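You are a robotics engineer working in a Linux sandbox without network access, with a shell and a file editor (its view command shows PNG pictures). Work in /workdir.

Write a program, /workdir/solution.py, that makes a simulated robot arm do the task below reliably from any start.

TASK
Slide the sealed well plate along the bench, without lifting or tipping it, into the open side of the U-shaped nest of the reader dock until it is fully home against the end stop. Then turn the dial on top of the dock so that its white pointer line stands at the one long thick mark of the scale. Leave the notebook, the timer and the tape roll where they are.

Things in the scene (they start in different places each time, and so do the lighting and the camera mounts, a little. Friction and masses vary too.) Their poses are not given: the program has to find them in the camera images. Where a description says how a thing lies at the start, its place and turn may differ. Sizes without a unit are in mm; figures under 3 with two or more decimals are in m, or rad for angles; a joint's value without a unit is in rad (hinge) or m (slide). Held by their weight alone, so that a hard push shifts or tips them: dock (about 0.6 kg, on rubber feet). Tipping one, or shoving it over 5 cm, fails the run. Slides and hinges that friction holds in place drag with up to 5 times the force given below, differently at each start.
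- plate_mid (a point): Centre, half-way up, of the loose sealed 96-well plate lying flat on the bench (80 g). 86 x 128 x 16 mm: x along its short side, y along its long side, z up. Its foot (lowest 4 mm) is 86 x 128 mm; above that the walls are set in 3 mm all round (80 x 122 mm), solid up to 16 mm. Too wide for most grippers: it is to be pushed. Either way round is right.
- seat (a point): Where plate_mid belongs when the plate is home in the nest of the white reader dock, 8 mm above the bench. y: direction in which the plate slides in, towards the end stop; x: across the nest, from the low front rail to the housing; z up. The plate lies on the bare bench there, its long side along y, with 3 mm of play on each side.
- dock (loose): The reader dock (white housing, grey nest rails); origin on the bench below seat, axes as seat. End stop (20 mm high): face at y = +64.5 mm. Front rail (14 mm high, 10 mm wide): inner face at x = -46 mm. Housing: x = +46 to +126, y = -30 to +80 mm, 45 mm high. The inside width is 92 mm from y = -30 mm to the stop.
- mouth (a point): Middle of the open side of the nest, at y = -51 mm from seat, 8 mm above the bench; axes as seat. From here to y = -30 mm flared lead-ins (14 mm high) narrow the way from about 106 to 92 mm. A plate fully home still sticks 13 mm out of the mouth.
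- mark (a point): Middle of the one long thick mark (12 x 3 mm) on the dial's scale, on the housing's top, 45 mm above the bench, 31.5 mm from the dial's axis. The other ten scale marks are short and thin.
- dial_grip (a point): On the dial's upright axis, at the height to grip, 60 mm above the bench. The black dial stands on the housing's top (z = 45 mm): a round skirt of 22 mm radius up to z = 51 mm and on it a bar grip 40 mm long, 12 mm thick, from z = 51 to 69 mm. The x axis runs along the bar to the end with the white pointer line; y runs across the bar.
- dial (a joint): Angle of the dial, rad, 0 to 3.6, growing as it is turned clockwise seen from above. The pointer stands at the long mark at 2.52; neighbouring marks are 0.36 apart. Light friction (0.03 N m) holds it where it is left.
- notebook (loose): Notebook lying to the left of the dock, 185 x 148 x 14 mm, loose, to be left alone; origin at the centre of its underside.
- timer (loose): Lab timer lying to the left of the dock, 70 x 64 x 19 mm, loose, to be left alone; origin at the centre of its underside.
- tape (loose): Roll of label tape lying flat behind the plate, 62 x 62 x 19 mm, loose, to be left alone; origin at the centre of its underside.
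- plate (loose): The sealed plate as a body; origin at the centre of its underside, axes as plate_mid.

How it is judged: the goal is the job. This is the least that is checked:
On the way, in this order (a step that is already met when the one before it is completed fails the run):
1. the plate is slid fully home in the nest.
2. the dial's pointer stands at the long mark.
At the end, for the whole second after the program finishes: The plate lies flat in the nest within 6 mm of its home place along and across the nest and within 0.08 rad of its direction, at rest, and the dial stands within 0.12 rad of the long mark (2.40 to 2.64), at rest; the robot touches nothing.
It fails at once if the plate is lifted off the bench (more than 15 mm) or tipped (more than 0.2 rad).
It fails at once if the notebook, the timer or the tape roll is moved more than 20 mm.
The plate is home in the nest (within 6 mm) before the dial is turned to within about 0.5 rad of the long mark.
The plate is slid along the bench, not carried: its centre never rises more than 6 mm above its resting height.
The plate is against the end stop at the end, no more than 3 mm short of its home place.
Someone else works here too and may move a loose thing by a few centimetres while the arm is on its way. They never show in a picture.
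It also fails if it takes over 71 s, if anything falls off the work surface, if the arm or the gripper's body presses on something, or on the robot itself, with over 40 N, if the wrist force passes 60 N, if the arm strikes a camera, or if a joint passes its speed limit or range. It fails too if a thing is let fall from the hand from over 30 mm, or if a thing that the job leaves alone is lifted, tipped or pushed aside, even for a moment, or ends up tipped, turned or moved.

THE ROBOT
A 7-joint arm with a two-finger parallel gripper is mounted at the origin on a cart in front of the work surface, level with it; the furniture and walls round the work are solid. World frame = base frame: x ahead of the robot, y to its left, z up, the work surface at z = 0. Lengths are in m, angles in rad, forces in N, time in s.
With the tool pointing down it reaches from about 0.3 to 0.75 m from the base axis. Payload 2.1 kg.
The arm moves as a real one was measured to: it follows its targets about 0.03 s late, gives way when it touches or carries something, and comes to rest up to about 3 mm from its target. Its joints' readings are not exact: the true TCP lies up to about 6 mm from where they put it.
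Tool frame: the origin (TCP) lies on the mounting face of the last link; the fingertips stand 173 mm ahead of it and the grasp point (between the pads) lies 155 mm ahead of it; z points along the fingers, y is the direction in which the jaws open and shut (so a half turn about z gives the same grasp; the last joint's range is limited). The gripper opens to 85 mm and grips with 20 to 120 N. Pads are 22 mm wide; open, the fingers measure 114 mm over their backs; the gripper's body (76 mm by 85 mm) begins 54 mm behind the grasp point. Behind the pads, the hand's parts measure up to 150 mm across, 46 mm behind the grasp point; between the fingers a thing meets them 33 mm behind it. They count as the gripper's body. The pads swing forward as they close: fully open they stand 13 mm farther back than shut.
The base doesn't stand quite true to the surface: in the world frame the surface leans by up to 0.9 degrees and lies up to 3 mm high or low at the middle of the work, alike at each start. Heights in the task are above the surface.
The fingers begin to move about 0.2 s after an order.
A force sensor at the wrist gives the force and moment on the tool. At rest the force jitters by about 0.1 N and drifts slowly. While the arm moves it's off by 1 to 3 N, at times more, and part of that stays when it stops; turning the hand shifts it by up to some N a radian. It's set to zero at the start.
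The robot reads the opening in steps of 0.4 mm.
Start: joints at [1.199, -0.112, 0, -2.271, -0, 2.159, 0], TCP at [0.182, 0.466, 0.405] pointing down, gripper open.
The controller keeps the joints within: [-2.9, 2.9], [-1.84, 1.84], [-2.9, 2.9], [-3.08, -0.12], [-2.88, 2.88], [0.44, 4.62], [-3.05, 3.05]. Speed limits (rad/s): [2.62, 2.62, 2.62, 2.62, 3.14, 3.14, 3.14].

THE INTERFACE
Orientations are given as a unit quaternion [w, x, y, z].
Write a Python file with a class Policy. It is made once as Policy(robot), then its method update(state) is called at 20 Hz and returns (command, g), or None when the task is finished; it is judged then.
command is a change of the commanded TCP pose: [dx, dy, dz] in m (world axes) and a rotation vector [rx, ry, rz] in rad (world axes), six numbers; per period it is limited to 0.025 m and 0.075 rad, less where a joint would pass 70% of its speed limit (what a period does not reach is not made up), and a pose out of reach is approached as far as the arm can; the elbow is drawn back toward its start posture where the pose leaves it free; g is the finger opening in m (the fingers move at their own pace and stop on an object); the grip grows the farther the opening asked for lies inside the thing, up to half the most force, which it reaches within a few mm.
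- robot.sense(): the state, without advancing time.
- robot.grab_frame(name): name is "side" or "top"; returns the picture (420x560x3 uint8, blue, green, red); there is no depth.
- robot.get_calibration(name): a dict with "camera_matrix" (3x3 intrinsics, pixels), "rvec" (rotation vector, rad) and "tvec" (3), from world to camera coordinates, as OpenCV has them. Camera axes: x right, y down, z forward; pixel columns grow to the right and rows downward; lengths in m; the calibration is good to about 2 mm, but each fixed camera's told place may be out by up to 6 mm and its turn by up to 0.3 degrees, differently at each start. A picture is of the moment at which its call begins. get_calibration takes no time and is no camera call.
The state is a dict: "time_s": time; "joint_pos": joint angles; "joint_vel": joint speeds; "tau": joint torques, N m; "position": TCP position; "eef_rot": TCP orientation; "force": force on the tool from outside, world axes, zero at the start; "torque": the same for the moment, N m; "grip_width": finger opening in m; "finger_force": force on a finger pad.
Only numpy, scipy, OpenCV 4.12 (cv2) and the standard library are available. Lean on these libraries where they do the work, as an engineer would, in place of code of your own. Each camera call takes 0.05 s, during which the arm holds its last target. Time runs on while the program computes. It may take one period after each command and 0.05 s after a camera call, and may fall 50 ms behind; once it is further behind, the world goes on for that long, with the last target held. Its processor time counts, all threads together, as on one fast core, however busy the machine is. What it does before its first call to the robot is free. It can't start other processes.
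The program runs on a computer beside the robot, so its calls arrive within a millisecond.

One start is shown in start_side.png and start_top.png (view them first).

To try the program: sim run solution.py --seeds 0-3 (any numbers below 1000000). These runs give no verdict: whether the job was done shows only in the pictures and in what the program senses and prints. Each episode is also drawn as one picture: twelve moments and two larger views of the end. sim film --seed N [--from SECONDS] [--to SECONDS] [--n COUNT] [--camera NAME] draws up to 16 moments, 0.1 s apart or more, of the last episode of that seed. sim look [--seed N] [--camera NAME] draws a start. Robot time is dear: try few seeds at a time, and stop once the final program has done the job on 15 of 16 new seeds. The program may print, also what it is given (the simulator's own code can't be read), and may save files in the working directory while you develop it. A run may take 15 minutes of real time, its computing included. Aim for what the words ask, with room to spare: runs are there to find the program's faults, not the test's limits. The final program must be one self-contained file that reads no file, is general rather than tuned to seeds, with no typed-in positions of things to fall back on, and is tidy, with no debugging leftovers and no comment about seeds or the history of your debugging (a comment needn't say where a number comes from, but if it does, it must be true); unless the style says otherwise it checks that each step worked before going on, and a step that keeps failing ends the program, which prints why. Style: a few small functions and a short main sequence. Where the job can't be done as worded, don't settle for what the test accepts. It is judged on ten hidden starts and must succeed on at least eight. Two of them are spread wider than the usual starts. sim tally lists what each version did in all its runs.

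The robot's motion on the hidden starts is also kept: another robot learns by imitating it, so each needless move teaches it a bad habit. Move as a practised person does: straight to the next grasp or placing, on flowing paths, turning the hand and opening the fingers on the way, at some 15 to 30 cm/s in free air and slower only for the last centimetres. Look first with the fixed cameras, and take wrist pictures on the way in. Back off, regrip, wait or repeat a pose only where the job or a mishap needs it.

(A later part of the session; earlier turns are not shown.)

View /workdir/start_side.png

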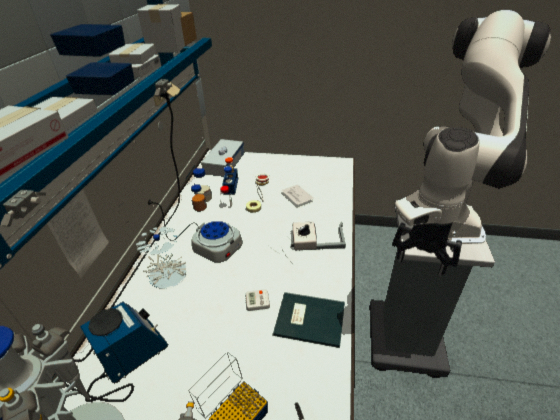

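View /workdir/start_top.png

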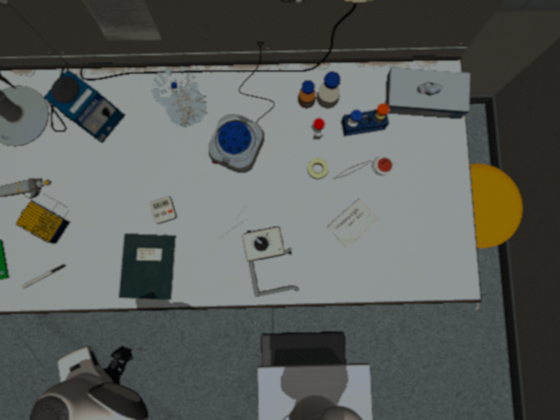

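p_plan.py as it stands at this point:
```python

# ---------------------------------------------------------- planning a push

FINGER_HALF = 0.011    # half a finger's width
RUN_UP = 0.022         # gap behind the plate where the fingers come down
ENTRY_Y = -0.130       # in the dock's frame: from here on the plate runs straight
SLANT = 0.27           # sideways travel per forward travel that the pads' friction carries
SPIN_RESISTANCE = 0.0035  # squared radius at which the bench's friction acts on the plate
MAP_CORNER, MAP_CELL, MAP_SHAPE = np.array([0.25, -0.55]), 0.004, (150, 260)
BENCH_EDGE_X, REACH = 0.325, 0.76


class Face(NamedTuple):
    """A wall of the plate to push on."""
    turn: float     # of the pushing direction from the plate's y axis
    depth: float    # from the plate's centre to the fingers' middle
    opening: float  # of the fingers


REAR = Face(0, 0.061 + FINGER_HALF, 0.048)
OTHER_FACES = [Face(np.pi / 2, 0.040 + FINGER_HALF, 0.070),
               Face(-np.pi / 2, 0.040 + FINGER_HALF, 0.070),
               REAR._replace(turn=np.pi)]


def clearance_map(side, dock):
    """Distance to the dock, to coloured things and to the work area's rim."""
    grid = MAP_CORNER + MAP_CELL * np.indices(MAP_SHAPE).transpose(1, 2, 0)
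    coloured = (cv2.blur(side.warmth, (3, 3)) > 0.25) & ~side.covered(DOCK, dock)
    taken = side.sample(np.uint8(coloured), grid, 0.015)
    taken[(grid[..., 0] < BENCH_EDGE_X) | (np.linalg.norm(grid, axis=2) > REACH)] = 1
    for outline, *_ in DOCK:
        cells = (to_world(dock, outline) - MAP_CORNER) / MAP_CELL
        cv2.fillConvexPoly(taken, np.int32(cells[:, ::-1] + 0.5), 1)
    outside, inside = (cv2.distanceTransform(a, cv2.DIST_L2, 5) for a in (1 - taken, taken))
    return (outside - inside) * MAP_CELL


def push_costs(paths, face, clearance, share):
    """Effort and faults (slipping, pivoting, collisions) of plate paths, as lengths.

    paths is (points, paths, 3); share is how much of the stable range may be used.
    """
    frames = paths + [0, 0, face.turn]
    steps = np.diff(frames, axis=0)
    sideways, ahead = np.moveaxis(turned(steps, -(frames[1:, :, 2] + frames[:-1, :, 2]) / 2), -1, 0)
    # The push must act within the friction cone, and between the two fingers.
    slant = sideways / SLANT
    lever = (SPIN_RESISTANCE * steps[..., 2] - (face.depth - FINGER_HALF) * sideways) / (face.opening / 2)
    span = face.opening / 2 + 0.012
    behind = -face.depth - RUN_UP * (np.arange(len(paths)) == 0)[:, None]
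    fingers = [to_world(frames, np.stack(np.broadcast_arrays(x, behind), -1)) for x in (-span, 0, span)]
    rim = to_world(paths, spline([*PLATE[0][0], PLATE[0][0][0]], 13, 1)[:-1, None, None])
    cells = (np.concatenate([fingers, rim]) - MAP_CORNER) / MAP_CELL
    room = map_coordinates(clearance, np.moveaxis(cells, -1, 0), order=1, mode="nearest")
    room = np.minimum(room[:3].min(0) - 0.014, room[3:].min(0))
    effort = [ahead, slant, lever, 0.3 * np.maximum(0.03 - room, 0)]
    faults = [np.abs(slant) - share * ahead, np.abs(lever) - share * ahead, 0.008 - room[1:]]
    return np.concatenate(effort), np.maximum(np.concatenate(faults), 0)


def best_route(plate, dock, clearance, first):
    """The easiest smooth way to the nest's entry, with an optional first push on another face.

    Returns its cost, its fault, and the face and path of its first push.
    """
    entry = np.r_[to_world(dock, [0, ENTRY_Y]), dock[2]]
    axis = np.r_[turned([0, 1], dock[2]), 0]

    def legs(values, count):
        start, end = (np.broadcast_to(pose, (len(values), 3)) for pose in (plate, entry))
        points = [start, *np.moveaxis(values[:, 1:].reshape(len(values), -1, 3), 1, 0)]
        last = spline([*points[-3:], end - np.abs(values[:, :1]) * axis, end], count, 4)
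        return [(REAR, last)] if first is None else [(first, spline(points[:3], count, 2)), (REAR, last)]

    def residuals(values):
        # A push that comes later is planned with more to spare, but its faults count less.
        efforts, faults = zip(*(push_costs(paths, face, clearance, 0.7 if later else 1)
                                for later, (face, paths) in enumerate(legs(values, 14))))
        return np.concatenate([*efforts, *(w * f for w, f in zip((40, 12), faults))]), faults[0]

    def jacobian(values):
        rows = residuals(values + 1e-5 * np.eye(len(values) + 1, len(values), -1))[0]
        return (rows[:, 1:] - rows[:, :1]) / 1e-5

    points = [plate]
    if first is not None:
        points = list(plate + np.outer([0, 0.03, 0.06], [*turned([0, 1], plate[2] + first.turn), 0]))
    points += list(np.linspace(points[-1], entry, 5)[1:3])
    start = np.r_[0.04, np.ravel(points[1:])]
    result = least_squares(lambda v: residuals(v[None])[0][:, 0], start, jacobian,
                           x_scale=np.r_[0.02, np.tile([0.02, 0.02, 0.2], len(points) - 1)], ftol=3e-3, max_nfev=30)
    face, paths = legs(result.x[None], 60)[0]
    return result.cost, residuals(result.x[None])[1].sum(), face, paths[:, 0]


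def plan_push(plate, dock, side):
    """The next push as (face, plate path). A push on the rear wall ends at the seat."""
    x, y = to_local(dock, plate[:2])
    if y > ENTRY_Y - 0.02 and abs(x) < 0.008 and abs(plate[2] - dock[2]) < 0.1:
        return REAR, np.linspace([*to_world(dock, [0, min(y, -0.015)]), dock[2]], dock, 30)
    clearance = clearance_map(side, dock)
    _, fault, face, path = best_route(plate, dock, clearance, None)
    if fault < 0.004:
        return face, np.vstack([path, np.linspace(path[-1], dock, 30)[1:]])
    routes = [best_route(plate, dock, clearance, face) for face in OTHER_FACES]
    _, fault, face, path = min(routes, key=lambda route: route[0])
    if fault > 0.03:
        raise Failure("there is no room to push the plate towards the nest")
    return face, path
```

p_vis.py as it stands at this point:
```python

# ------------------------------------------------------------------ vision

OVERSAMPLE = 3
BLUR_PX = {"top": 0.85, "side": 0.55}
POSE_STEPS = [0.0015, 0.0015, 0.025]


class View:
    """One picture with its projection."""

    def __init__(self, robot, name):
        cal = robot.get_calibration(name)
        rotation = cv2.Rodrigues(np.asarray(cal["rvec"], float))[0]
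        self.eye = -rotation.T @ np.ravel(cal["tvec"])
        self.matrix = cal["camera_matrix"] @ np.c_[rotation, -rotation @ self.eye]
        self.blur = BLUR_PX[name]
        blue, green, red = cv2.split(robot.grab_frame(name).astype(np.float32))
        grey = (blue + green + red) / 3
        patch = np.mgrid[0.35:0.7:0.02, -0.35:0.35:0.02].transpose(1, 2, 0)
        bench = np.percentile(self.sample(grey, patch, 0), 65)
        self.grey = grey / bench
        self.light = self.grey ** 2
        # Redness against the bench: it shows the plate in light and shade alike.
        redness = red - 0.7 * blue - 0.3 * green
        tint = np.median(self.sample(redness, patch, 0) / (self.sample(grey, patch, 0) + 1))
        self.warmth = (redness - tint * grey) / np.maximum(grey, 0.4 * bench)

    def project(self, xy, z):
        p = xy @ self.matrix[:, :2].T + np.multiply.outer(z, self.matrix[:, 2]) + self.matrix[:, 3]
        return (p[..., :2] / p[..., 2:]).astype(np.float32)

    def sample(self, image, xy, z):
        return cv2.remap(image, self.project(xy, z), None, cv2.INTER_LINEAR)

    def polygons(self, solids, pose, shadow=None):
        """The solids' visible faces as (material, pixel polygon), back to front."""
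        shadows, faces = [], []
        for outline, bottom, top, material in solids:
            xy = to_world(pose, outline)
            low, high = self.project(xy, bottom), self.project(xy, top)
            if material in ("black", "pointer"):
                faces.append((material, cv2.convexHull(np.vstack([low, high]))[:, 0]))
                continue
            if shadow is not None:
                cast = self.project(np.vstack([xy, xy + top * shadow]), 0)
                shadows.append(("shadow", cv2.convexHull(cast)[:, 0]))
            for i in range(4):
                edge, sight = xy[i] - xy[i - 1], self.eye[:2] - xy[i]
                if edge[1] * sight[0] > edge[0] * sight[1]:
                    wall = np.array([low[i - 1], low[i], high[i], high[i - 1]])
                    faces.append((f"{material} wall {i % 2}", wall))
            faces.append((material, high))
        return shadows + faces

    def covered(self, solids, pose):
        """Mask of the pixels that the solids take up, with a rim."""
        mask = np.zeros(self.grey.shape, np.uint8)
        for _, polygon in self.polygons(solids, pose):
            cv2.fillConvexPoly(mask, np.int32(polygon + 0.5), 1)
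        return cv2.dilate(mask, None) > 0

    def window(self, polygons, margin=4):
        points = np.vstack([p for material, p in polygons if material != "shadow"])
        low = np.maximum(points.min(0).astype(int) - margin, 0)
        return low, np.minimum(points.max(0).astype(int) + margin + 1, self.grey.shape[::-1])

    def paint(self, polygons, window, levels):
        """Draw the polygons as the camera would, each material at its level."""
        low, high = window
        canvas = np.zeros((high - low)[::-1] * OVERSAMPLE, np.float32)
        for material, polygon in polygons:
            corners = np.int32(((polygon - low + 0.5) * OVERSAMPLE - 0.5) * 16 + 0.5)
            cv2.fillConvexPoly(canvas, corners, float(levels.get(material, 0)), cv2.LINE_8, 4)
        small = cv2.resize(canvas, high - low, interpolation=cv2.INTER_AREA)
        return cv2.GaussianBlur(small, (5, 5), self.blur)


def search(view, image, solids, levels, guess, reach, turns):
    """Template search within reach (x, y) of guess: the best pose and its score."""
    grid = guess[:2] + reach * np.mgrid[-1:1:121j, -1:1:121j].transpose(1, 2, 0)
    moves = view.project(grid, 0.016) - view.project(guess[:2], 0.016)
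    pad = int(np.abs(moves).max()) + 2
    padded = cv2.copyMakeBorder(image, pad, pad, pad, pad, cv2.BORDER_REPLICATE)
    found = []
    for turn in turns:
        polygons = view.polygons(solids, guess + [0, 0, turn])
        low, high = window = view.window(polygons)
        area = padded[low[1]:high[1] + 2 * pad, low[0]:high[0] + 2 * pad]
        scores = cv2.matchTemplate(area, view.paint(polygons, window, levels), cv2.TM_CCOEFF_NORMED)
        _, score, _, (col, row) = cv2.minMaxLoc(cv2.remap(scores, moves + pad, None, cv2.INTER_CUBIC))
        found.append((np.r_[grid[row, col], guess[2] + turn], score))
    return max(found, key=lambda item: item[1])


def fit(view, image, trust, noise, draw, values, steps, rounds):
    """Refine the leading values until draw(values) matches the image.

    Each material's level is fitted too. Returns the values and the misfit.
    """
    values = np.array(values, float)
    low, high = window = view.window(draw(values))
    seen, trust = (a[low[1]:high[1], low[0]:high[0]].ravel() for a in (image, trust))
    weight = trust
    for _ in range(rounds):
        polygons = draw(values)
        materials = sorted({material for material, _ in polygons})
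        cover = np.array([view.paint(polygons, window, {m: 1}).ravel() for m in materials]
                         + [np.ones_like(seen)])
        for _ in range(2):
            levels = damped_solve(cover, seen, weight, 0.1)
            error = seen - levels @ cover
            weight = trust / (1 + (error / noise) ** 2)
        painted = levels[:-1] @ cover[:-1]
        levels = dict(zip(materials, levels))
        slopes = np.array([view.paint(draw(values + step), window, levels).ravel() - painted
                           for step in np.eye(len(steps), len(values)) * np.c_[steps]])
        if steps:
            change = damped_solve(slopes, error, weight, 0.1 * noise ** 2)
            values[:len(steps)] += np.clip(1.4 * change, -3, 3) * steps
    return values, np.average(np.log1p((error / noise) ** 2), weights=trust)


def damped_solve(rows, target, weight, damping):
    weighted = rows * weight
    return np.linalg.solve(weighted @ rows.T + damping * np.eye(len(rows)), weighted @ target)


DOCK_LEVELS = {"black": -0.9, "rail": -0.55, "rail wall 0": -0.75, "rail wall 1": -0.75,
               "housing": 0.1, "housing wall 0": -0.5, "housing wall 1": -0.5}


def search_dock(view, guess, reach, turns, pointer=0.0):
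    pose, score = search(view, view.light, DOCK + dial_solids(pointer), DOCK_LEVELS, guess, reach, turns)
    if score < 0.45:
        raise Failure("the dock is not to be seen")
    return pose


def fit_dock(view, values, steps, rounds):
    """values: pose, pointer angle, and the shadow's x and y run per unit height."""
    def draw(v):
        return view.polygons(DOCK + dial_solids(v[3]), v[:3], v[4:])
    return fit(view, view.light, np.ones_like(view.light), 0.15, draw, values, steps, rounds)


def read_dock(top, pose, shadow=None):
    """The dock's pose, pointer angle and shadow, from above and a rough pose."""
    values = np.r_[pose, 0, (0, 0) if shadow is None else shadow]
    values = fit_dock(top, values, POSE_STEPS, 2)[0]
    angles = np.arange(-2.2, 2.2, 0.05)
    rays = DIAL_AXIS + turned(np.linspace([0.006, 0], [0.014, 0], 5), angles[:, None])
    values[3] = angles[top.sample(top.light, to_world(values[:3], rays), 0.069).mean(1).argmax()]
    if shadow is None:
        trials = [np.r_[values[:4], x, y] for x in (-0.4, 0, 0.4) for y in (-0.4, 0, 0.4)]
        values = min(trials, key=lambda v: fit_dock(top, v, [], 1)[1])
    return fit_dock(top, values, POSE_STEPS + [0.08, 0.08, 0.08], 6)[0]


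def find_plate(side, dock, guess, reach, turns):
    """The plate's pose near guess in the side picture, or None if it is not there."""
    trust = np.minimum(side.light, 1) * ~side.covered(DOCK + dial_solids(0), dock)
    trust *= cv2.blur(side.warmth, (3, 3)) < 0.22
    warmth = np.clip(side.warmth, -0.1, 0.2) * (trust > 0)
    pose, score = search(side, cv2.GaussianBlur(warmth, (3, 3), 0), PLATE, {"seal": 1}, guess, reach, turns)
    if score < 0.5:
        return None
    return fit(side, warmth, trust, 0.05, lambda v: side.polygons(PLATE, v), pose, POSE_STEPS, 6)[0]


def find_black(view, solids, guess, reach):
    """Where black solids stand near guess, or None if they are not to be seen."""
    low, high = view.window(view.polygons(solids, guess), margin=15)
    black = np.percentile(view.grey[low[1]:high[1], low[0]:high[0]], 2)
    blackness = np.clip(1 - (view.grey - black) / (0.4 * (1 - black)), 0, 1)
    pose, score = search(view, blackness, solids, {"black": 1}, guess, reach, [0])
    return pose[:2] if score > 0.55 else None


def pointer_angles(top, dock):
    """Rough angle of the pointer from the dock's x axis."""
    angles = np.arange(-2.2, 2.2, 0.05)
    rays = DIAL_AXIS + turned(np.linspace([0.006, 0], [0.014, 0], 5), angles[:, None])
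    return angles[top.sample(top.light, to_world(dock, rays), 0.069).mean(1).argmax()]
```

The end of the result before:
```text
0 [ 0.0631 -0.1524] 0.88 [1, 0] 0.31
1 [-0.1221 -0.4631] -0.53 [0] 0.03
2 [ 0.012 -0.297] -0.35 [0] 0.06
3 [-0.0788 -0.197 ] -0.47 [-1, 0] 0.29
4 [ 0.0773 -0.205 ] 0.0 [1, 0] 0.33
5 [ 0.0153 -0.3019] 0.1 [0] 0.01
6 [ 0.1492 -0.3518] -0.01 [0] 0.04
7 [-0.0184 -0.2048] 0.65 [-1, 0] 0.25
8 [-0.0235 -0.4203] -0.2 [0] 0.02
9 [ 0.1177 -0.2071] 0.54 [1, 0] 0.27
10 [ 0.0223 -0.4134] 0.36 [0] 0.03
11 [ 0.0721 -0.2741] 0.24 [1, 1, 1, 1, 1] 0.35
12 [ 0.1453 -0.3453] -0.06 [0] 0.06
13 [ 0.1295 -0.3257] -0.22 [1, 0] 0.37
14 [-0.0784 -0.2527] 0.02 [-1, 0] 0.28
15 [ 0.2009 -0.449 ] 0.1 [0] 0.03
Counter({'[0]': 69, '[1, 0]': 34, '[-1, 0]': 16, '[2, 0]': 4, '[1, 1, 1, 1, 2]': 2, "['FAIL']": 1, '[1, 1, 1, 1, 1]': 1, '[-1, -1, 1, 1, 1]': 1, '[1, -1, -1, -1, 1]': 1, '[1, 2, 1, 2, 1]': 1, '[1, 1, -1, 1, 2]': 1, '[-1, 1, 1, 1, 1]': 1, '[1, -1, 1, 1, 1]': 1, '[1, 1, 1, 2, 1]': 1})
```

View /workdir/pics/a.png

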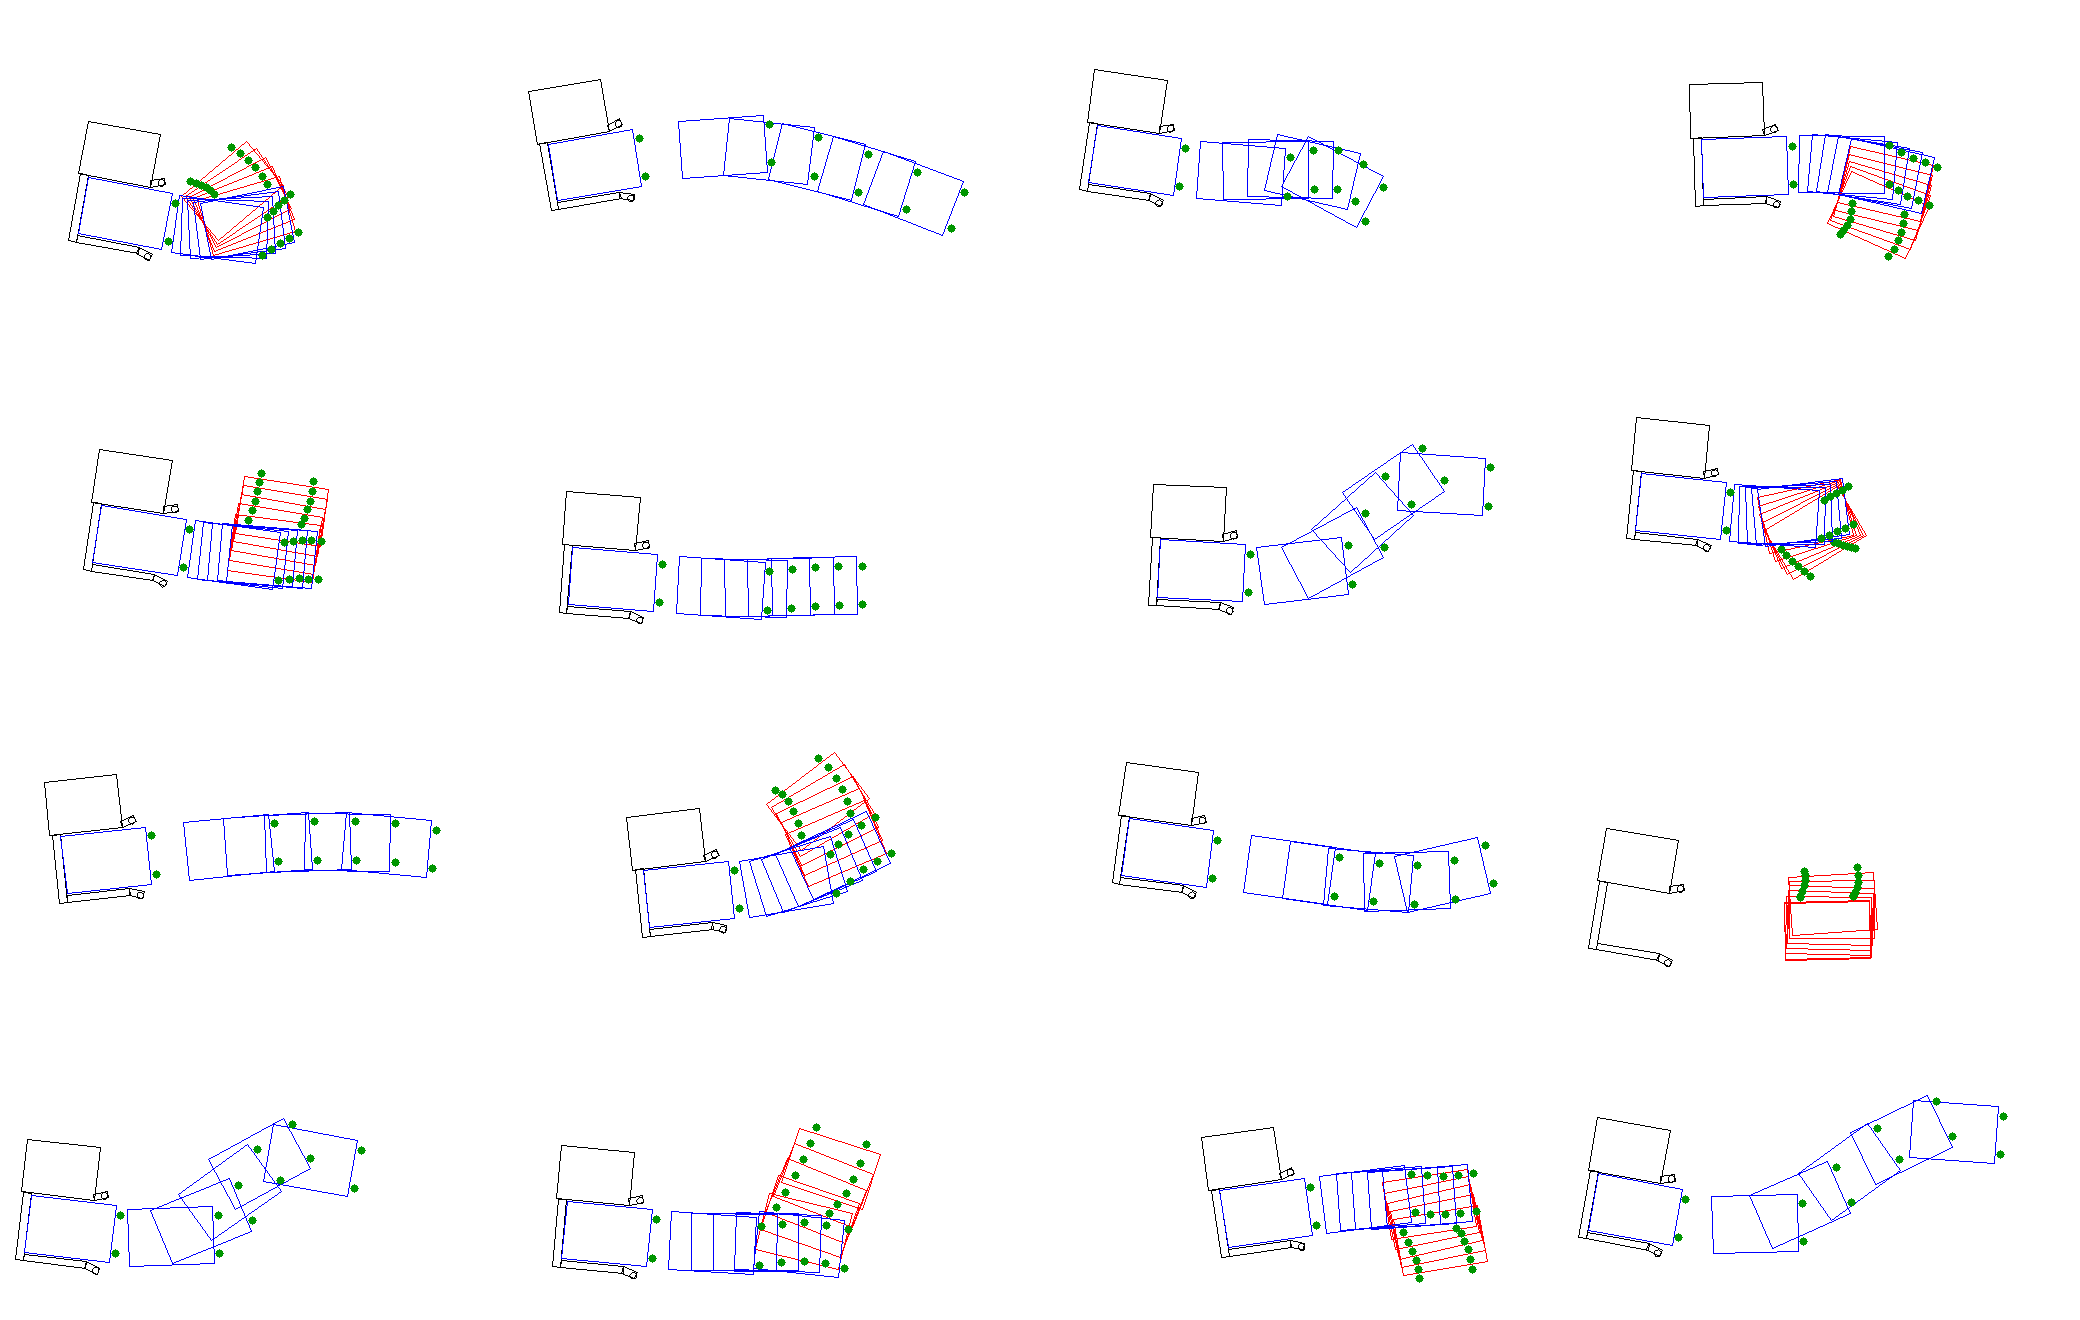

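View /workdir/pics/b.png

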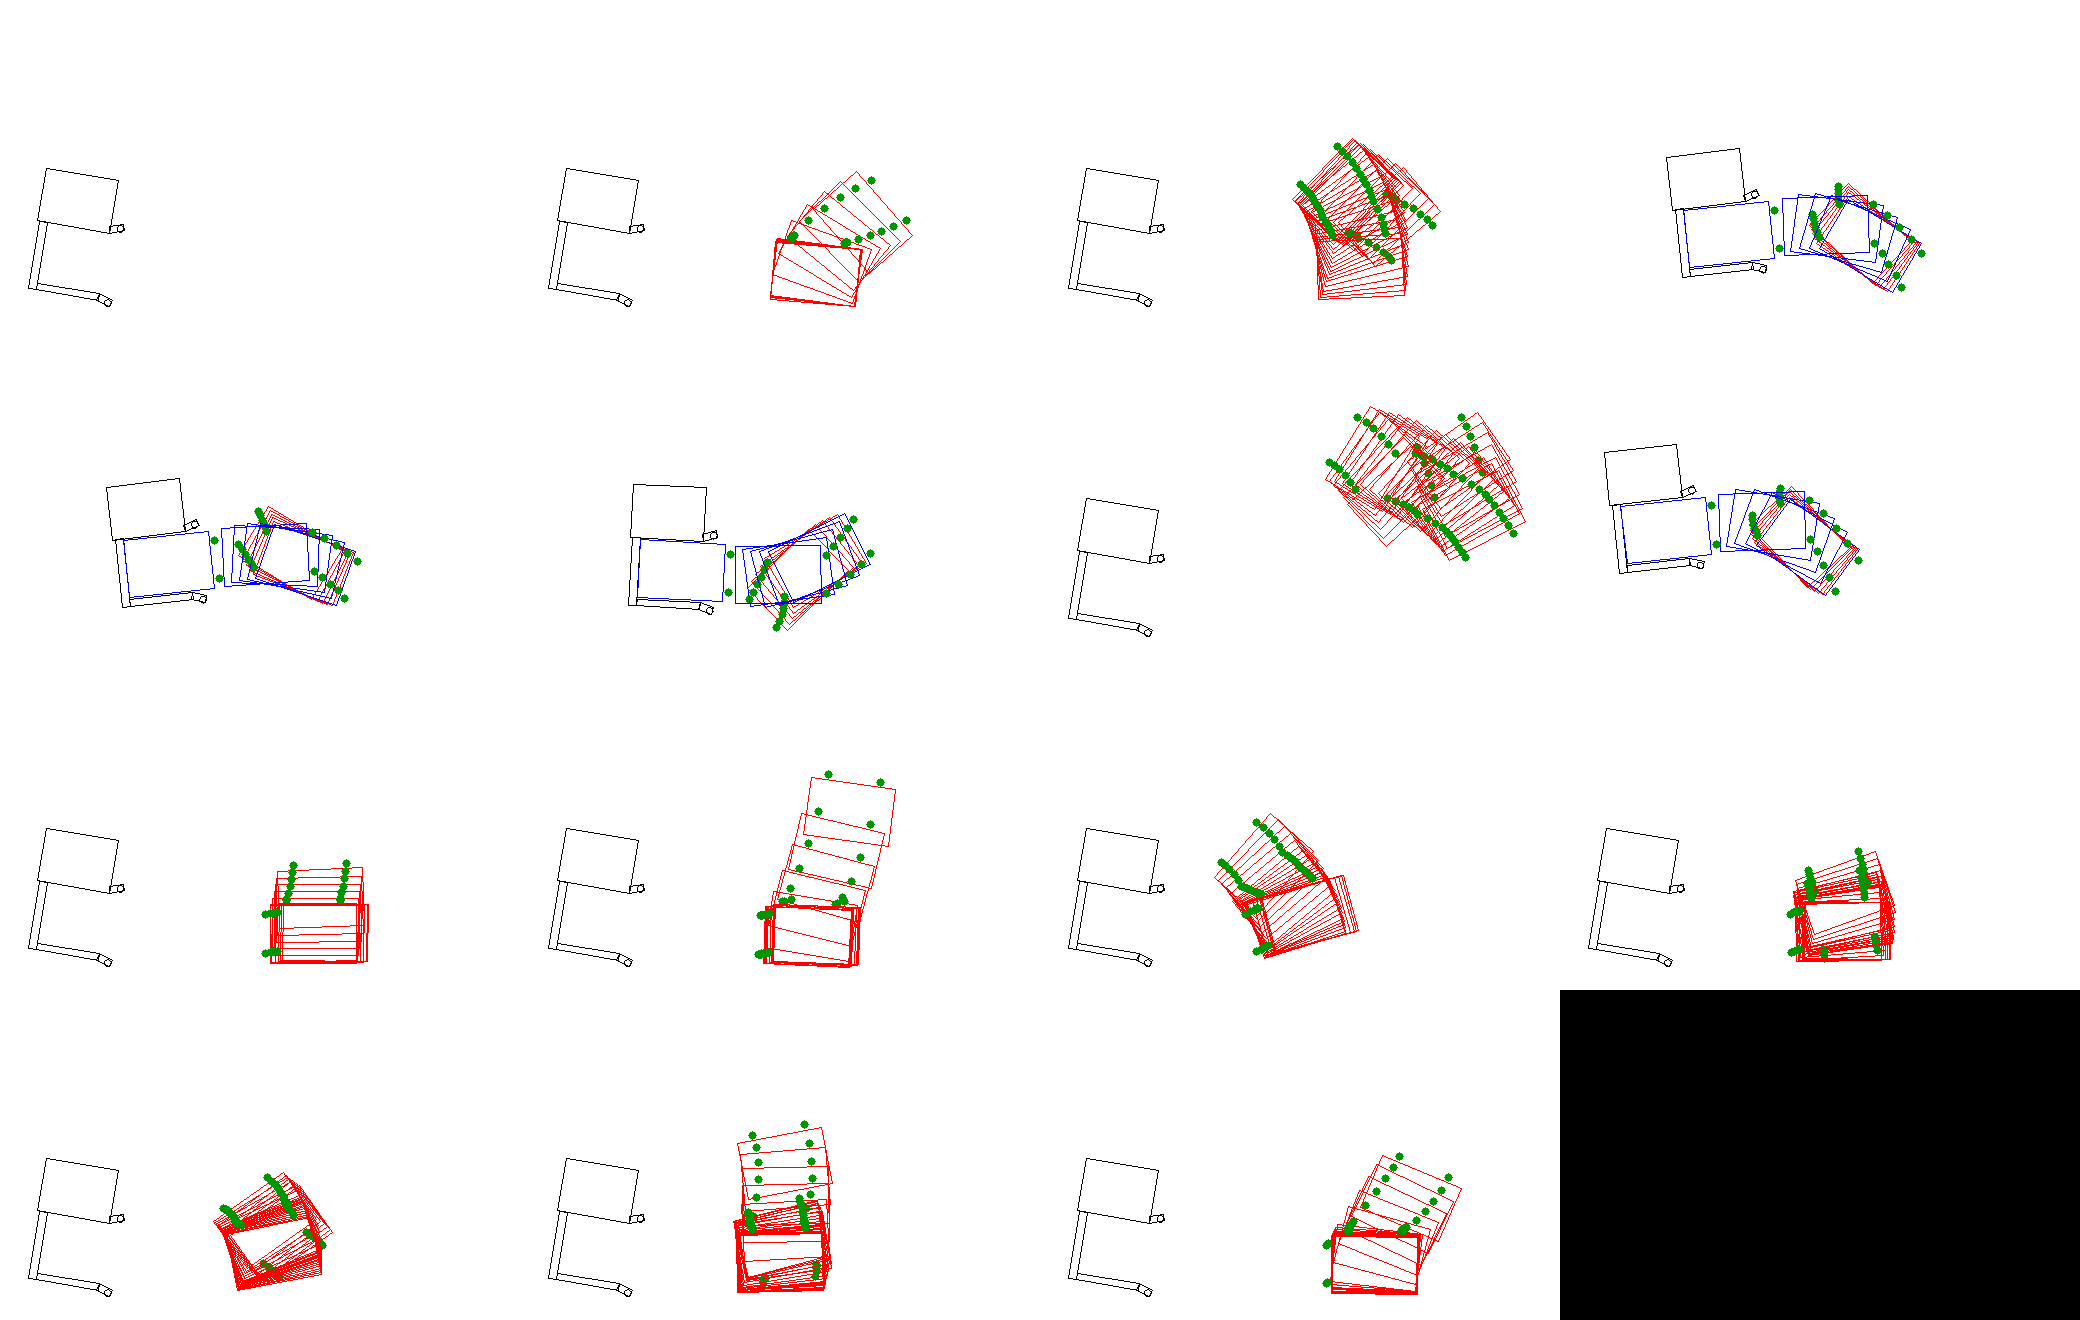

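```bash
cd /workdir; python3 - <<'E'
s=open('p_plan.py').read()
s=s.replace('''OTHER_FACES = [Face(np.pi / 2, 0.040 + FINGER_HALF, 0.070),
               Face(-np.pi / 2, 0.040 + FINGER_HALF, 0.070),
               REAR._replace(turn=np.pi)]
''','''SIDES = [Face(turn, 0.040 + FINGER_HALF, 0.070) for turn in (np.pi / 2, -np.pi / 2)]
''').replace("OTHER_FACES","SIDES").replace("first push on another face","first push on a side")
s=s.replace('''    taken[(grid[..., 0] < BENCH_EDGE_X) | (np.linalg.norm(grid, axis=2) > REACH)] = 1
''','''    taken[grid[..., 0] < BENCH_EDGE_X + 0.03] = 0  # the bench's brown edge is no obstacle
    taken[np.linalg.norm(grid, axis=2) > REACH] = 1
''').replace("and to the work area's rim","and to the end of the arm's reach").replace("0.325, 0.76","0.32, 0.78")
s=s.replace('''    room = np.minimum(room[:3].min(0) - 0.014, room[3:].min(0))
''','''    room = np.min([room[:3].min(0) - 0.014, room[3:].min(0), paths[..., 0] - BENCH_EDGE_X - 0.012], 0)
''')
open('p_plan.py','w').write(s)
s=open('p_vis.py').read()
s=s[:s.index("\n\ndef pointer_angles")]
a=s.index("def read_dock"); b=s.index("def find_plate")
s=s[:a]+'''def rough_pointer(top, dial):
    """The brightest direction on the dial's bar, from the x axis of the pose dial."""
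    angles = np.arange(-2.2, 2.2, 0.05)
    rays = turned(np.linspace([0.006, 0], [0.014, 0], 5), angles[:, None])
    return angles[top.sample(top.light, to_world(dial, rays), 0.069).mean(1).argmax()]


def dial_pose(dock):
    return np.r_[to_world(dock, DIAL_AXIS), dock[2]]


def read_dock(top):
    """Find the dock from above: its pose, pointer angle and shadow."""
    pose = search_dock(top, *DOCK_AREA)
    values = fit_dock(top, np.r_[pose, 0, 0, 0], POSE_STEPS, 2)[0]
    values[3] = rough_pointer(top, dial_pose(values[:3]))
    trials = [np.r_[values[:4], x, y] for x in (-0.4, 0, 0.4) for y in (-0.4, 0, 0.4)]
    values = min(trials, key=lambda v: fit_dock(top, v, [], 1)[1])
    return fit_dock(top, values, POSE_STEPS + [0.08, 0.08, 0.08], 5)[0]


def read_pointer(top, dock):
    """The pointer's angle from the dock's x axis, seen from above."""
    axis = find_black(top, dial_solids(0)[1:2], dock, (0.03, 0.03))
    if axis is None:
        raise Failure("the dial is not to be seen")
    pose = np.r_[axis, dock[2]]

    def draw(v):
        return top.polygons(dial_solids(v[2]), np.r_[v[:2], dock[2]])
    values = np.r_[axis, rough_pointer(top, dial_pose(pose))]
    return fit(top, top.light, np.ones_like(top.light), 0.15, draw, values, [0.001, 0.001, 0.08], 6)[0][2]


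'''+s[b:]
s=s.replace('''POSE_STEPS = [0.0015, 0.0015, 0.025]
''','''POSE_STEPS = [0.0015, 0.0015, 0.025]
# Searched at the start: middle pose, reach in x and y, and turns.
DOCK_AREA = np.array([0.5, 0.15, 0]), (0.18, 0.3), np.arange(-0.7, 0.71, 0.1)
PLATE_AREA = np.array([0.52, -0.12, 0]), (0.18, 0.3), np.arange(-1.5, 1.6, 0.2)
''')
open('p_vis.py','w').write(s)
E
cat > p_main.py <<'E'

# ------------------------------------------------------------------- motion

PERIOD = 0.05
FINGERTIP = 0.173
BENCH_SLOPE = np.array([0.0075, 0.005])  # lean of the bench in the robot's frame
YAW_LENGTH = 0.18                        # m of path that a turn of one radian counts as
ACCELERATION = 0.6
AIR_SPEED, PUSH_SPEED, TOUCH_SPEED = 0.26, 0.11, 0.02
PUSH_HEIGHT, HOVER_HEIGHT, GRIP_HEIGHT, CLEAR_HEIGHT = 0.007, 0.04, 0.056, 0.11


def paced(path, speed, first=0.01, last=0.01):
    """Resample a path (yaw last) to one pose a period, easing at its ends and bends."""
    scaled = path * np.r_[np.ones(path.shape[1] - 1), YAW_LENGTH]
    along = np.r_[0, np.cumsum(np.linalg.norm(np.diff(scaled, axis=0), axis=1) + 1e-9)]
    bend = np.linalg.norm(np.gradient(np.gradient(scaled, along, axis=0), along, axis=0), axis=1)
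    limit = np.clip(1.5 * ACCELERATION / (bend + 1e-6), 0.05 ** 2, speed ** 2)
    limit[[0, -1]] = first ** 2, last ** 2
    fine = np.linspace(0, along[-1], 300)
    speeds = np.sqrt((limit + 2 * ACCELERATION * np.abs(fine[:, None] - along)).min(1))
    times = np.r_[0, np.cumsum(2 * np.diff(fine) / (speeds[1:] + speeds[:-1]))]
    at = np.interp(np.linspace(0, times[-1], int(times[-1] / PERIOD) + 2)[1:], times, fine)
    return np.column_stack([np.interp(at, along, column) for column in path.T])


class Arm:
    """Moves the hand in the side camera's idea of the world. Its moves are generators of commands."""

    def __init__(self, robot):
        self.robot = robot
        self.offset = np.zeros(4)  # from the robot's readings to that world
        self.target = np.zeros(4)
        self.target = self.previous = self.pose()
        self.opening = robot.sense()["grip_width"]
        self.knows_bench = False

    def pose(self):
        state = self.robot.sense()
        axes = Rotation.from_quat(np.roll(state["eef_rot"], -1)).as_matrix()
        tip = state["position"] + FINGERTIP * axes[:, 2]
        tip[2] -= BENCH_SLOPE @ (tip[:2] - [0.5, 0])
        yaw = self.target[3] + wrap(np.arctan2(axes[1, 0], axes[0, 0]) - self.target[3])
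        return np.r_[tip, yaw] + self.offset

    def force(self):
        return np.array(self.robot.sense()["force"])

    def relocate(self, error):
        """Take note that the hand is really at its believed pose plus error."""
        self.offset, self.target, self.previous = (a + error for a in (self.offset, self.target, self.previous))

    def step(self, target, trim=True):
        """The command towards target; trim also works off the arm's standing error."""
        change = target - self.target
        change[2] += BENCH_SLOPE @ change[:2]
        if trim:
            change += 0.1 * (0.45 * self.target + 0.55 * self.previous - self.pose())
        self.previous, self.target = self.target, np.array(target)
        return np.r_[change[:3], 0, 0, change[3]], self.opening

    def hold(self, seconds):
        for _ in range(round(seconds / PERIOD)):
            yield self.step(self.target, trim=False)

    def glide(self, points, speed=AIR_SPEED, first=0.01, last=0.01, trim=True):
        """Follow a smooth curve by way of points. Returns False if the hand runs into something."""
        before = self.force()
        for target in paced(spline([self.target, *points], 80, min(2, len(points))), speed, first, last):
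            yield self.step(target, trim)
            if np.linalg.norm(self.force() - before) > 14:
                return False
        return True

    def feel(self, direction, distance, threshold):
        """Creep along direction until the force against it rises. Returns whether it did."""
        resistance = []
        for _ in range(int(distance / (TOUCH_SPEED * PERIOD))):
            resistance.append(-self.force() @ direction)
            if resistance[-1] - np.median(resistance[:5]) > threshold:
                return True
            yield self.step(self.target + np.r_[direction, 0] * TOUCH_SPEED * PERIOD, trim=False)
        return False

    def nearest_yaw(self, poses):
        """The multiple of a half turn that brings these hand poses nearest, within the last joint's range."""
        def cost(turn):
            wrist = np.arctan2(poses[:, 1], poses[:, 0]) - poses[:, 3] - turn
            return abs(poses[0, 3] + turn - self.target[3]) + 10 * (np.abs(wrist).max() > 2.75)
        return min(np.pi * np.arange(-2, 3), key=cost)


# ---------------------------------------------------------------- the scene

class Scene:
    """Where the dock and the plate are, as the side camera sees them."""

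    def __init__(self, robot, arm):
        self.robot, self.arm = robot, arm
        top, self.side = View(robot, "top"), View(robot, "side")
        seen = read_dock(top)
        self.pointer, self.shadow = seen[3], seen[4:]
        self.locate_dock(seen[:3], (0.03, 0.03), [0])
        self.dock[2] = seen[2]
        # Both cameras are a little out; along y the top one is the better guide.
        arm.relocate(np.r_[(self.dock - seen[:3])[:2] * [0.5, 0.8], 0, 0])
        self.plate = find_plate(self.side, self.dock, *PLATE_AREA)
        if self.plate is None:
            raise Failure("the plate is not to be seen")

    def locate_dock(self, guess, reach, turns):
        pose = search_dock(self.side, guess, reach, turns, self.pointer)
        self.dock = fit_dock(self.side, np.r_[pose, self.pointer, self.shadow], POSE_STEPS, 5)[0][:3]

    def look(self):
        """Take a side picture and update all. Returns whether the dock has stayed put."""
        hand = self.arm.pose()
        self.side = side = View(self.robot, "side")
        self.find_hand(hand)
        seen = find_black(side, dial_solids(self.pointer)[1:3], self.dock, (0.07, 0.07))
        stayed = seen is None or np.linalg.norm(seen - self.dock[:2]) < 0.007
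        if not stayed:
            self.locate_dock(np.r_[seen, self.dock[2]], (0.03, 0.03), np.arange(-0.3, 0.31, 0.1))
        plate = find_plate(side, self.dock, self.plate, (0.08, 0.08), np.arange(-0.45, 0.46, 0.15))
        if plate is None:
            plate = find_plate(side, self.dock, *PLATE_AREA)
        if plate is None:
            raise Failure("the plate is lost from sight")
        plate[2] = self.dock[2] + wrap(plate[2] - self.dock[2], np.pi)
        self.plate = plate
        return stayed

    def find_hand(self, hand):
        """Correct the hand's place across the line of sight, from its fingers in the picture."""
        seen = find_black(self.side, finger_solids(self.arm.opening, hand[2]), hand[[0, 1, 3]], (0.02, 0.01))
        if seen is not None:
            sight = hand[:2] - self.side.eye[:2]
            error = seen - hand[:2]
            self.arm.relocate([error[0] - error[1] * sight[0] / sight[1], 0, 0, 0])

    def plate_is_home(self):
        x, y = to_local(self.dock, self.plate[:2])
        return abs(x) < 0.007 and abs(y) < 0.006 and abs(self.plate[2] - self.dock[2]) < 0.1


# ------------------------------------------------------------------ the job

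LOOK_EVERY = 0.09  # m of pushing between pictures
LAST_CREEP = 0.010


def hand_behind(plates, face, contact, half_turns=0):
    """Hand poses that have the plate's centre at contact (sideways, ahead) while pushing on face."""
    frames = plates + [0, 0, face.turn]
    z = np.full(frames.shape[:-1], PUSH_HEIGHT - shortening(face.opening))
    return np.stack([*to_world(frames, -np.asarray(contact)).T, z, frames[..., 2] + np.pi / 2 + half_turns], -1)


def at_height(pose, z):
    return np.r_[pose[:2], z, pose[3]]


def lift_off(arm, away_from, height):
    """Waypoints that take the fingers up and a little away from the plate."""
    away = arm.target[:2] - away_from[:2]
    back = arm.target + np.r_[0.005 * away / np.linalg.norm(away), 0.006, 0]
    return [back, at_height(back, height)]


def approach(arm, scene, face, spot):
    """Bring the fingers over spot. Returns whether things still lie as planned."""
    arm.opening = face.opening
    if arm.target[2] > CLEAR_HEIGHT:
        way = [arm.target + (spot - arm.target) * [0.7, 0.35, 0.1, 0.4], at_height(spot, 0.15)]
    elif arm.target[2] < 0.02:
        way = [*lift_off(arm, scene.plate, 0.065), at_height(spot, 0.07)]
    else:
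        way = [at_height((arm.target + spot) / 2, 0.07)]
    if not (yield from arm.glide([*way, at_height(spot, HOVER_HEIGHT)], last=0.05)):
        raise Failure("the hand ran into something on its way to the plate")
    expected = scene.plate
    stayed = scene.look()
    moved = scene.plate - expected
    return stayed and np.linalg.norm(moved[:2]) < 0.008 and abs(moved[2]) < 0.08


def set_down(arm, spot):
    """Lower the fingers at spot; the first time, feel for the bench. Returns whether they got down."""
    over_bench = spot[0] > BENCH_EDGE_X + 0.015
    if arm.knows_bench or not over_bench:
        return (yield from arm.glide([at_height(spot, 0.02), spot], 0.08, first=0.05, last=0.03))
    tips_down = -shortening(arm.opening)
    near = at_height(spot, tips_down + 0.013)
    if not (yield from arm.glide([at_height(spot, 0.025), near], 0.08, first=0.05, last=TOUCH_SPEED)):
        return False
    touched = yield from arm.feel(np.array([0, 0, -1]), 0.024, 3.0)
    height = arm.pose()[2] - tips_down
    if not touched or height > 0.011:
        return False
    arm.relocate([0, 0, -height, 0])
    arm.knows_bench = True
    return True


def push(arm, scene, face, path, half_turns):
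    """Push the plate along path, steering by the side camera. Returns whether it kept to the path."""
    contact = np.array([0, face.depth])
    heading = np.r_[turned([0, 1], path[0, 2] + face.turn), 0]
    error = scene.plate - path[0]
    path = np.vstack([path[0] - np.outer(np.linspace(RUN_UP, 0, 8, endpoint=False), heading), path])
    poses = paced(path, PUSH_SPEED, 0.03, TOUCH_SPEED)
    travel = np.r_[0, np.linalg.norm(np.diff(poses[:, :2], axis=0), axis=1)]
    along = np.cumsum(travel)
    marks = np.arange(along[-1] + ENTRY_Y - 0.01, RUN_UP + 0.01, -LOOK_EVERY) if face is REAR else []
    looks = np.searchsorted(along, [*marks, along[-1] - 0.085] if face is REAR else [])
    before = arm.force()
    for i, (pose, distance) in enumerate(zip(poses, travel)):
        if along[i] > RUN_UP:
            error[:2] *= max(0, 1 - 0.2 * distance / (np.linalg.norm(error[:2]) + 1e-9))
            error[2] -= np.clip(error[2], -2 * distance, 2 * distance)
        scene.plate = pose + error
        target = hand_behind(scene.plate, face, contact, half_turns)
        target[2] = min(target[2], arm.target[2] + 0.002)
        yield arm.step(target)
        if np.linalg.norm((arm.force() - before)[:2]) > 8:
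            return False
        if i in looks:
            hand, offset = arm.pose(), arm.offset
            stayed = scene.look()
            frame = np.r_[(hand + arm.offset - offset)[:2], hand[3] - np.pi / 2 - half_turns]
            contact = to_local(frame, scene.plate[:2])
            error[:2] = to_world(np.r_[arm.target[:2], pose[2] + error[2]], contact) - pose[:2]
            if not stayed or abs(contact[0]) > 0.025 or abs(scene.plate[2] - frame[2]) > 0.2:
                return False
    return True


def press_home(arm, scene):
    """Push on until the end stop is felt. Returns whether the plate is then seen at home."""
    inward = np.r_[turned([0, 1], scene.dock[2]), 0]
    stopped = yield from arm.feel(inward, LAST_CREEP + 0.010, 2.5)
    yield from arm.hold(0.1)
    scene.plate = scene.dock.copy()
    scene.look()
    if not (stopped and scene.plate_is_home()):
        return False
    # The contact tells how far along the nest the fingers really are.
    short = 0.0005 - REAR.depth - to_local(scene.dock, arm.pose()[:2])[1]
    arm.relocate([0, short / inward[1], 0, 0])
    return True


def seat_plate(arm, scene):
    for _ in range(8):
        face, path = plan_push(scene.plate, scene.dock, scene.side)
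        hands = hand_behind(path, face, [0, face.depth + RUN_UP])
        half_turns = arm.nearest_yaw(hands)
        if not (yield from approach(arm, scene, face, hands[0] + [0, 0, 0, half_turns])):
            print("things lie otherwise than planned: planning again")
            continue
        spot = hand_behind(scene.plate, face, [0, face.depth + RUN_UP], half_turns)
        if not (yield from set_down(arm, spot)):
            print("the fingers did not come down on the bench")
        elif not (yield from push(arm, scene, face, path, half_turns)):
            print("the plate left its path")
        elif face is not REAR:
            continue
        elif (yield from press_home(arm, scene)):
            return
        else:
            print("the plate is not yet home")
        yield from arm.glide(lift_off(arm, scene.plate, HOVER_HEIGHT))
        scene.look()
    raise Failure("the plate could not be pushed home")


def turn_dial(arm, scene):
    """Grip the bar, turn it to the long mark and let go."""
    x, y, yaw = dial_pose(scene.dock)
    grip = np.array([x, y, GRIP_HEIGHT, yaw + scene.pointer])
    turn = np.array([0, 0, 0, MARK_ANGLE - scene.pointer])
    grip[3] += arm.nearest_yaw(np.array([grip, grip + turn]))
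    way = lift_off(arm, scene.plate, CLEAR_HEIGHT) if arm.target[2] < 0.02 else []
    arm.opening = 0.036
    reached = ((yield from arm.glide([*way, at_height(grip, CLEAR_HEIGHT), at_height(grip, 0.08)], last=0.07))
               and (yield from arm.glide([grip], 0.07, first=0.07)))
    if not reached:
        print("the hand ran into something on its way to the dial")
        return
    arm.opening = 0.009
    yield from arm.hold(0.5)
    if abs(arm.robot.sense()["grip_width"] - 0.012) < 0.0025:
        yield from arm.glide([grip + turn], 0.2, trim=False)
        yield from arm.hold(0.1)
    else:
        print("the dial's bar is not square between the fingers")
    arm.opening = 0.036
    yield from arm.hold(0.3)


def withdraw(arm, scene):
    """Rise and draw back towards the base, out of the top camera's way to the dial."""
    x, y, _ = dial_pose(scene.dock)
    clear = np.array([0.33 + 0.55 * (x - 0.48), y - 0.03, 0.15, arm.target[3]])
    yield from arm.glide([at_height(arm.target, 0.14), clear])


def set_dial(arm, scene):
    for _ in range(3):
        yield from turn_dial(arm, scene)
        yield from withdraw(arm, scene)
        scene.pointer = read_pointer(View(arm.robot, "top"), scene.dock)
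        scene.look()
        print(f"the pointer stands {MARK_ANGLE - scene.pointer:+.3f} rad past the long mark")
        if abs(scene.pointer - MARK_ANGLE) < 0.11:
            return
    raise Failure("the dial could not be set to the long mark")


def job(robot):
    arm = Arm(robot)
    try:
        scene = Scene(robot, arm)
        yield from seat_plate(arm, scene)
        yield from set_dial(arm, scene)
        if not scene.plate_is_home():
            yield from seat_plate(arm, scene)
            yield from arm.glide(lift_off(arm, scene.plate, CLEAR_HEIGHT))
        print("done: the plate is home and the dial is set")
    except Failure as reason:
        print("stopped:", reason)
        yield from arm.glide([arm.target + [0, 0, 0.06, 0]])


class Policy:
    def __init__(self, robot):
        self.commands = job(robot)

    def update(self, state):
        return next(self.commands, None)
E
python3 - <<'E'
s=open('/workdir/p_plan.py').read()
s=s.replace('''A push on the rear wall ends at the seat."""
''','''A push on the rear wall ends just short of home."""
    end = np.r_[to_world(dock, [0, -LAST_CREEP]), dock[2]]
''').replace("min(y, -0.015)]), dock[2]], dock, 30)","min(y, -LAST_CREEP - 0.001)]), dock[2]], end, 30)").replace("np.linspace(path[-1], dock, 30)","np.linspace(path[-1], end, 30)")
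s=s.replace("SLANT = 0.27","LAST_CREEP = 0.010     # the end of the way, where the stop is felt for\nSLANT = 0.27")
open('/workdir/p_plan.py','w').write(s)
s=open('/workdir/p_main.py').read().replace("LAST_CREEP = 0.010\n","");open('/workdir/p_main.py','w').write(s)
E
cat > p_dbg.py <<'E'

import pickle, time
_Policy=Policy
LOG={'steps':[],'frames':[],'notes':[]}
class Spy:
    def __init__(s,r): s.r=r
    def sense(s): return s.r.sense()
    def get_calibration(s,n): return s.r.get_calibration(n)
    def grab_frame(s,n):
        st=s.r.sense(); im=s.r.grab_frame(n); LOG['frames'].append((n,st,im)); return im
def _tag(name):
    f=globals()[name]
    def g(*a,**k):
        TAG.append(name); r=yield from f(*a,**k); TAG.pop()
        arm=a[0]; print('  %5.2f'%arm.robot.sense()['time_s'],name,r,'off',(arm.offset[:3]*1e3).round(1), (a[2].turn if name=='push' else ''))
        return r
    globals()[name]=g
TAG=['']
for _n in('approach','set_down','push','press_home','turn_dial','withdraw'): _tag(_n)
_look=Scene.look
def look(s):
    e=s.plate.copy(); o=s.arm.offset; h=s.arm.pose(); t=time.process_time(); r=_look(s); S['scene']=s
    h=h+s.arm.offset-o; fr=np.r_[h[:2],e[2]]
    LOG['notes'].append((len(LOG['frames'])-1,h,s.plate.copy(),s.dock.copy(),s.pointer,s.arm.opening))
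    print('     look',TAG[-1],r,'dplate',((s.plate-e)*1e3).round(0),'inhand',(to_local(fr,s.plate[:2])*1e3).round(1),'indock',(to_local(s.dock,s.plate[:2])*1e3).round(1),round(s.plate[2]-s.dock[2],3),'doff',round((s.arm.offset-o)[0]*1e3,1),'%dms'%((time.process_time()-t)*1e3))
    return r
Scene.look=look
S={}
_step=Arm.step
def step(s,t,trim=True):
    LOG['steps'].append((TAG[-1],s.robot.sense(),s.pose(),s.target.copy(),s.opening)); return _step(s,t,trim)
Arm.step=step
class Policy(_Policy):
    def __init__(s,r): s.r=r; _Policy.__init__(s,Spy(r)); np.set_printoptions(suppress=True)
    def update(s,st):
        c=_Policy.update(s,st)
        if c is None:
            LOG['cal']={n:s.r.get_calibration(n) for n in('top','side')}
            name='data/r%04d.pk'%(int(abs(LOG['cal']['top']['tvec'][0])*1e6)%10000); print(name)
            pickle.dump(LOG,open(name,'wb'))
        return c
E
cat > build.sh <<'E'
cat p_head.py p_vis.py p_plan.py p_main.py > solution.py; cat solution.py p_dbg.py > dbg.py; cp solution.py vis2.py
E
sh build.sh; OMP_NUM_THREADS=1 python3 t3.py | tail -7; sim run dbg.py --seeds 0-1
```

```text
10 [ 0.0223 -0.4134] 0.36 [0] 0.03
11 [ 0.0721 -0.2741] 0.24 [0] 0.07
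12 [ 0.1453 -0.3453] -0.06 [0] 0.05
13 [ 0.1295 -0.3257] -0.22 [1, 0] 0.23
14 [-0.0784 -0.2527] 0.02 [-1, 0] 0.22
15 [ 0.2009 -0.449 ] 0.1 [0] 0.05
Counter({'[0]': 77, '[1, 0]': 40, '[-1, 0]': 16, '[-1, 1, 0]': 1})
seed 0: ran (18.49 s, 0.14 s of it while the program computed)
  peaks (forces smoothed over 0.04 s; joint_speed as a share of its limit): {'wrist_N': 5.72, 'joint_speed': 0.39}
  printed:
         look approach True dplate [-1.  1.  4.] inhand [-74.4  -0.5] indock [  63.  -149.7] 0.886 doff 0.0 54ms
       3.24 approach True off [-3.6  5.3  0. ] 
       4.29 set_down True off [-3.6  5.3 -3.4] 
       5.64 push True off [-3.6  5.3 -3.4] 1.5707963267948966
         look approach True dplate [-2.  2. 12.] inhand [ 0.1 96.5] indock [  15.9 -179.9] 0.367 doff 0.0 47ms
       7.54 approach True off [-3.6  5.3 -3.4] 
       8.04 set_down True off [-3.6  5.3 -3.4] 
         look push True dplate [-2.  3. 27.] inhand [-3.6 74.4] indock [   1.4 -145.5] 0.141 doff 0.0 78ms
         look push True dplate [-1. -4. 17.] inhand [-2.5 73.5] indock [ -0.4 -97.1] 0.017 doff 0.0 93ms
      10.34 push True off [-3.6  5.3 -3.4] 0
         look press_home True dplate [-3.  0. 46.] inhand [-5.4 68.9] indock [-2.7 -0.1] 0.046 doff 0.0 87ms
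      11.29 press_home True off [-3.6  2.8 -3.4] 
      15.79 turn_dial None off [-3.6  2.8 -3.4] 
      17.09 withdraw None off [-3.6  2.8 -3.4] 
         look  True dplate [  1.   3. -21.] inhand [95.4 36. ] indock [-2.3  3.1] 0.025 doff 0.0 82ms
    the pointer stands -0.053 rad past the long mark
    done: the plate is home and the dial is set
    data/r2389.pk
seed 1: ran (18.08 s, 0.18 s of it while the program computed)
  peaks (forces smoothed over 0.04 s; joint_speed as a share of its limit): {'wrist_N': 6.12, 'joint_speed': 0.43}
  printed:
         look approach True dplate [0. 0. 3.] inhand [-1.  92.1] indock [-121.8 -462.9] -0.531 doff 0.0 70ms
       4.13 approach True off [  1.4 -10.7   0. ] 
       5.13 set_down True off [  1.4 -10.7  -3.9] 
         look push True dplate [-1.  2. 18.] inhand [-2.1 75.9] indock [ -88.8 -400. ] -0.45 doff 0.0 80ms
         look push True dplate [-0. -2. -2.] inhand [-0.9 76.3] indock [ -47.2 -320.5] -0.402 doff 0.0 69ms
         look push True dplate [ 1. -2. -3.] inhand [ 0.7 76.2] indock [ -15.5 -238.6] -0.221 doff 0.0 88ms
         look push True dplate [ 1. -3.  0.] inhand [ 0.8 76.1] indock [   0.1 -149. ] -0.008 doff 0.0 59ms
         look push True dplate [ 1. -1. 16.] inhand [ 1.2 76.7] indock [  0.7 -95.7] 0.016 doff 0.0 75ms
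       9.93 push True off [  1.4 -10.7  -3.9] 0
         look press_home True dplate [ -0.   6. -22.] inhand [ 2.3 75.9] indock [0.6 5.5] -0.022 doff 0.0 88ms
      11.03 press_home True off [  1.4 -11.9  -3.9] 
      15.28 turn_dial None off [  1.4 -11.9  -3.9] 
      16.68 withdraw None off [  1.4 -11.9  -3.9] 
         look  True dplate [-1. -3. 15.] inhand [135.3 -31.7] indock [-0.6  2.3] -0.007 doff 0.0 86ms
    the pointer stands -0.066 rad past the long mark
    done: the plate is home and the dial is set
    data/r7426.pk
seed 0 drawn, picture: /workdir/pics/film_19_0.png
seed 1 drawn, picture: /workdir/pics/film_19_1.png
2 run
```

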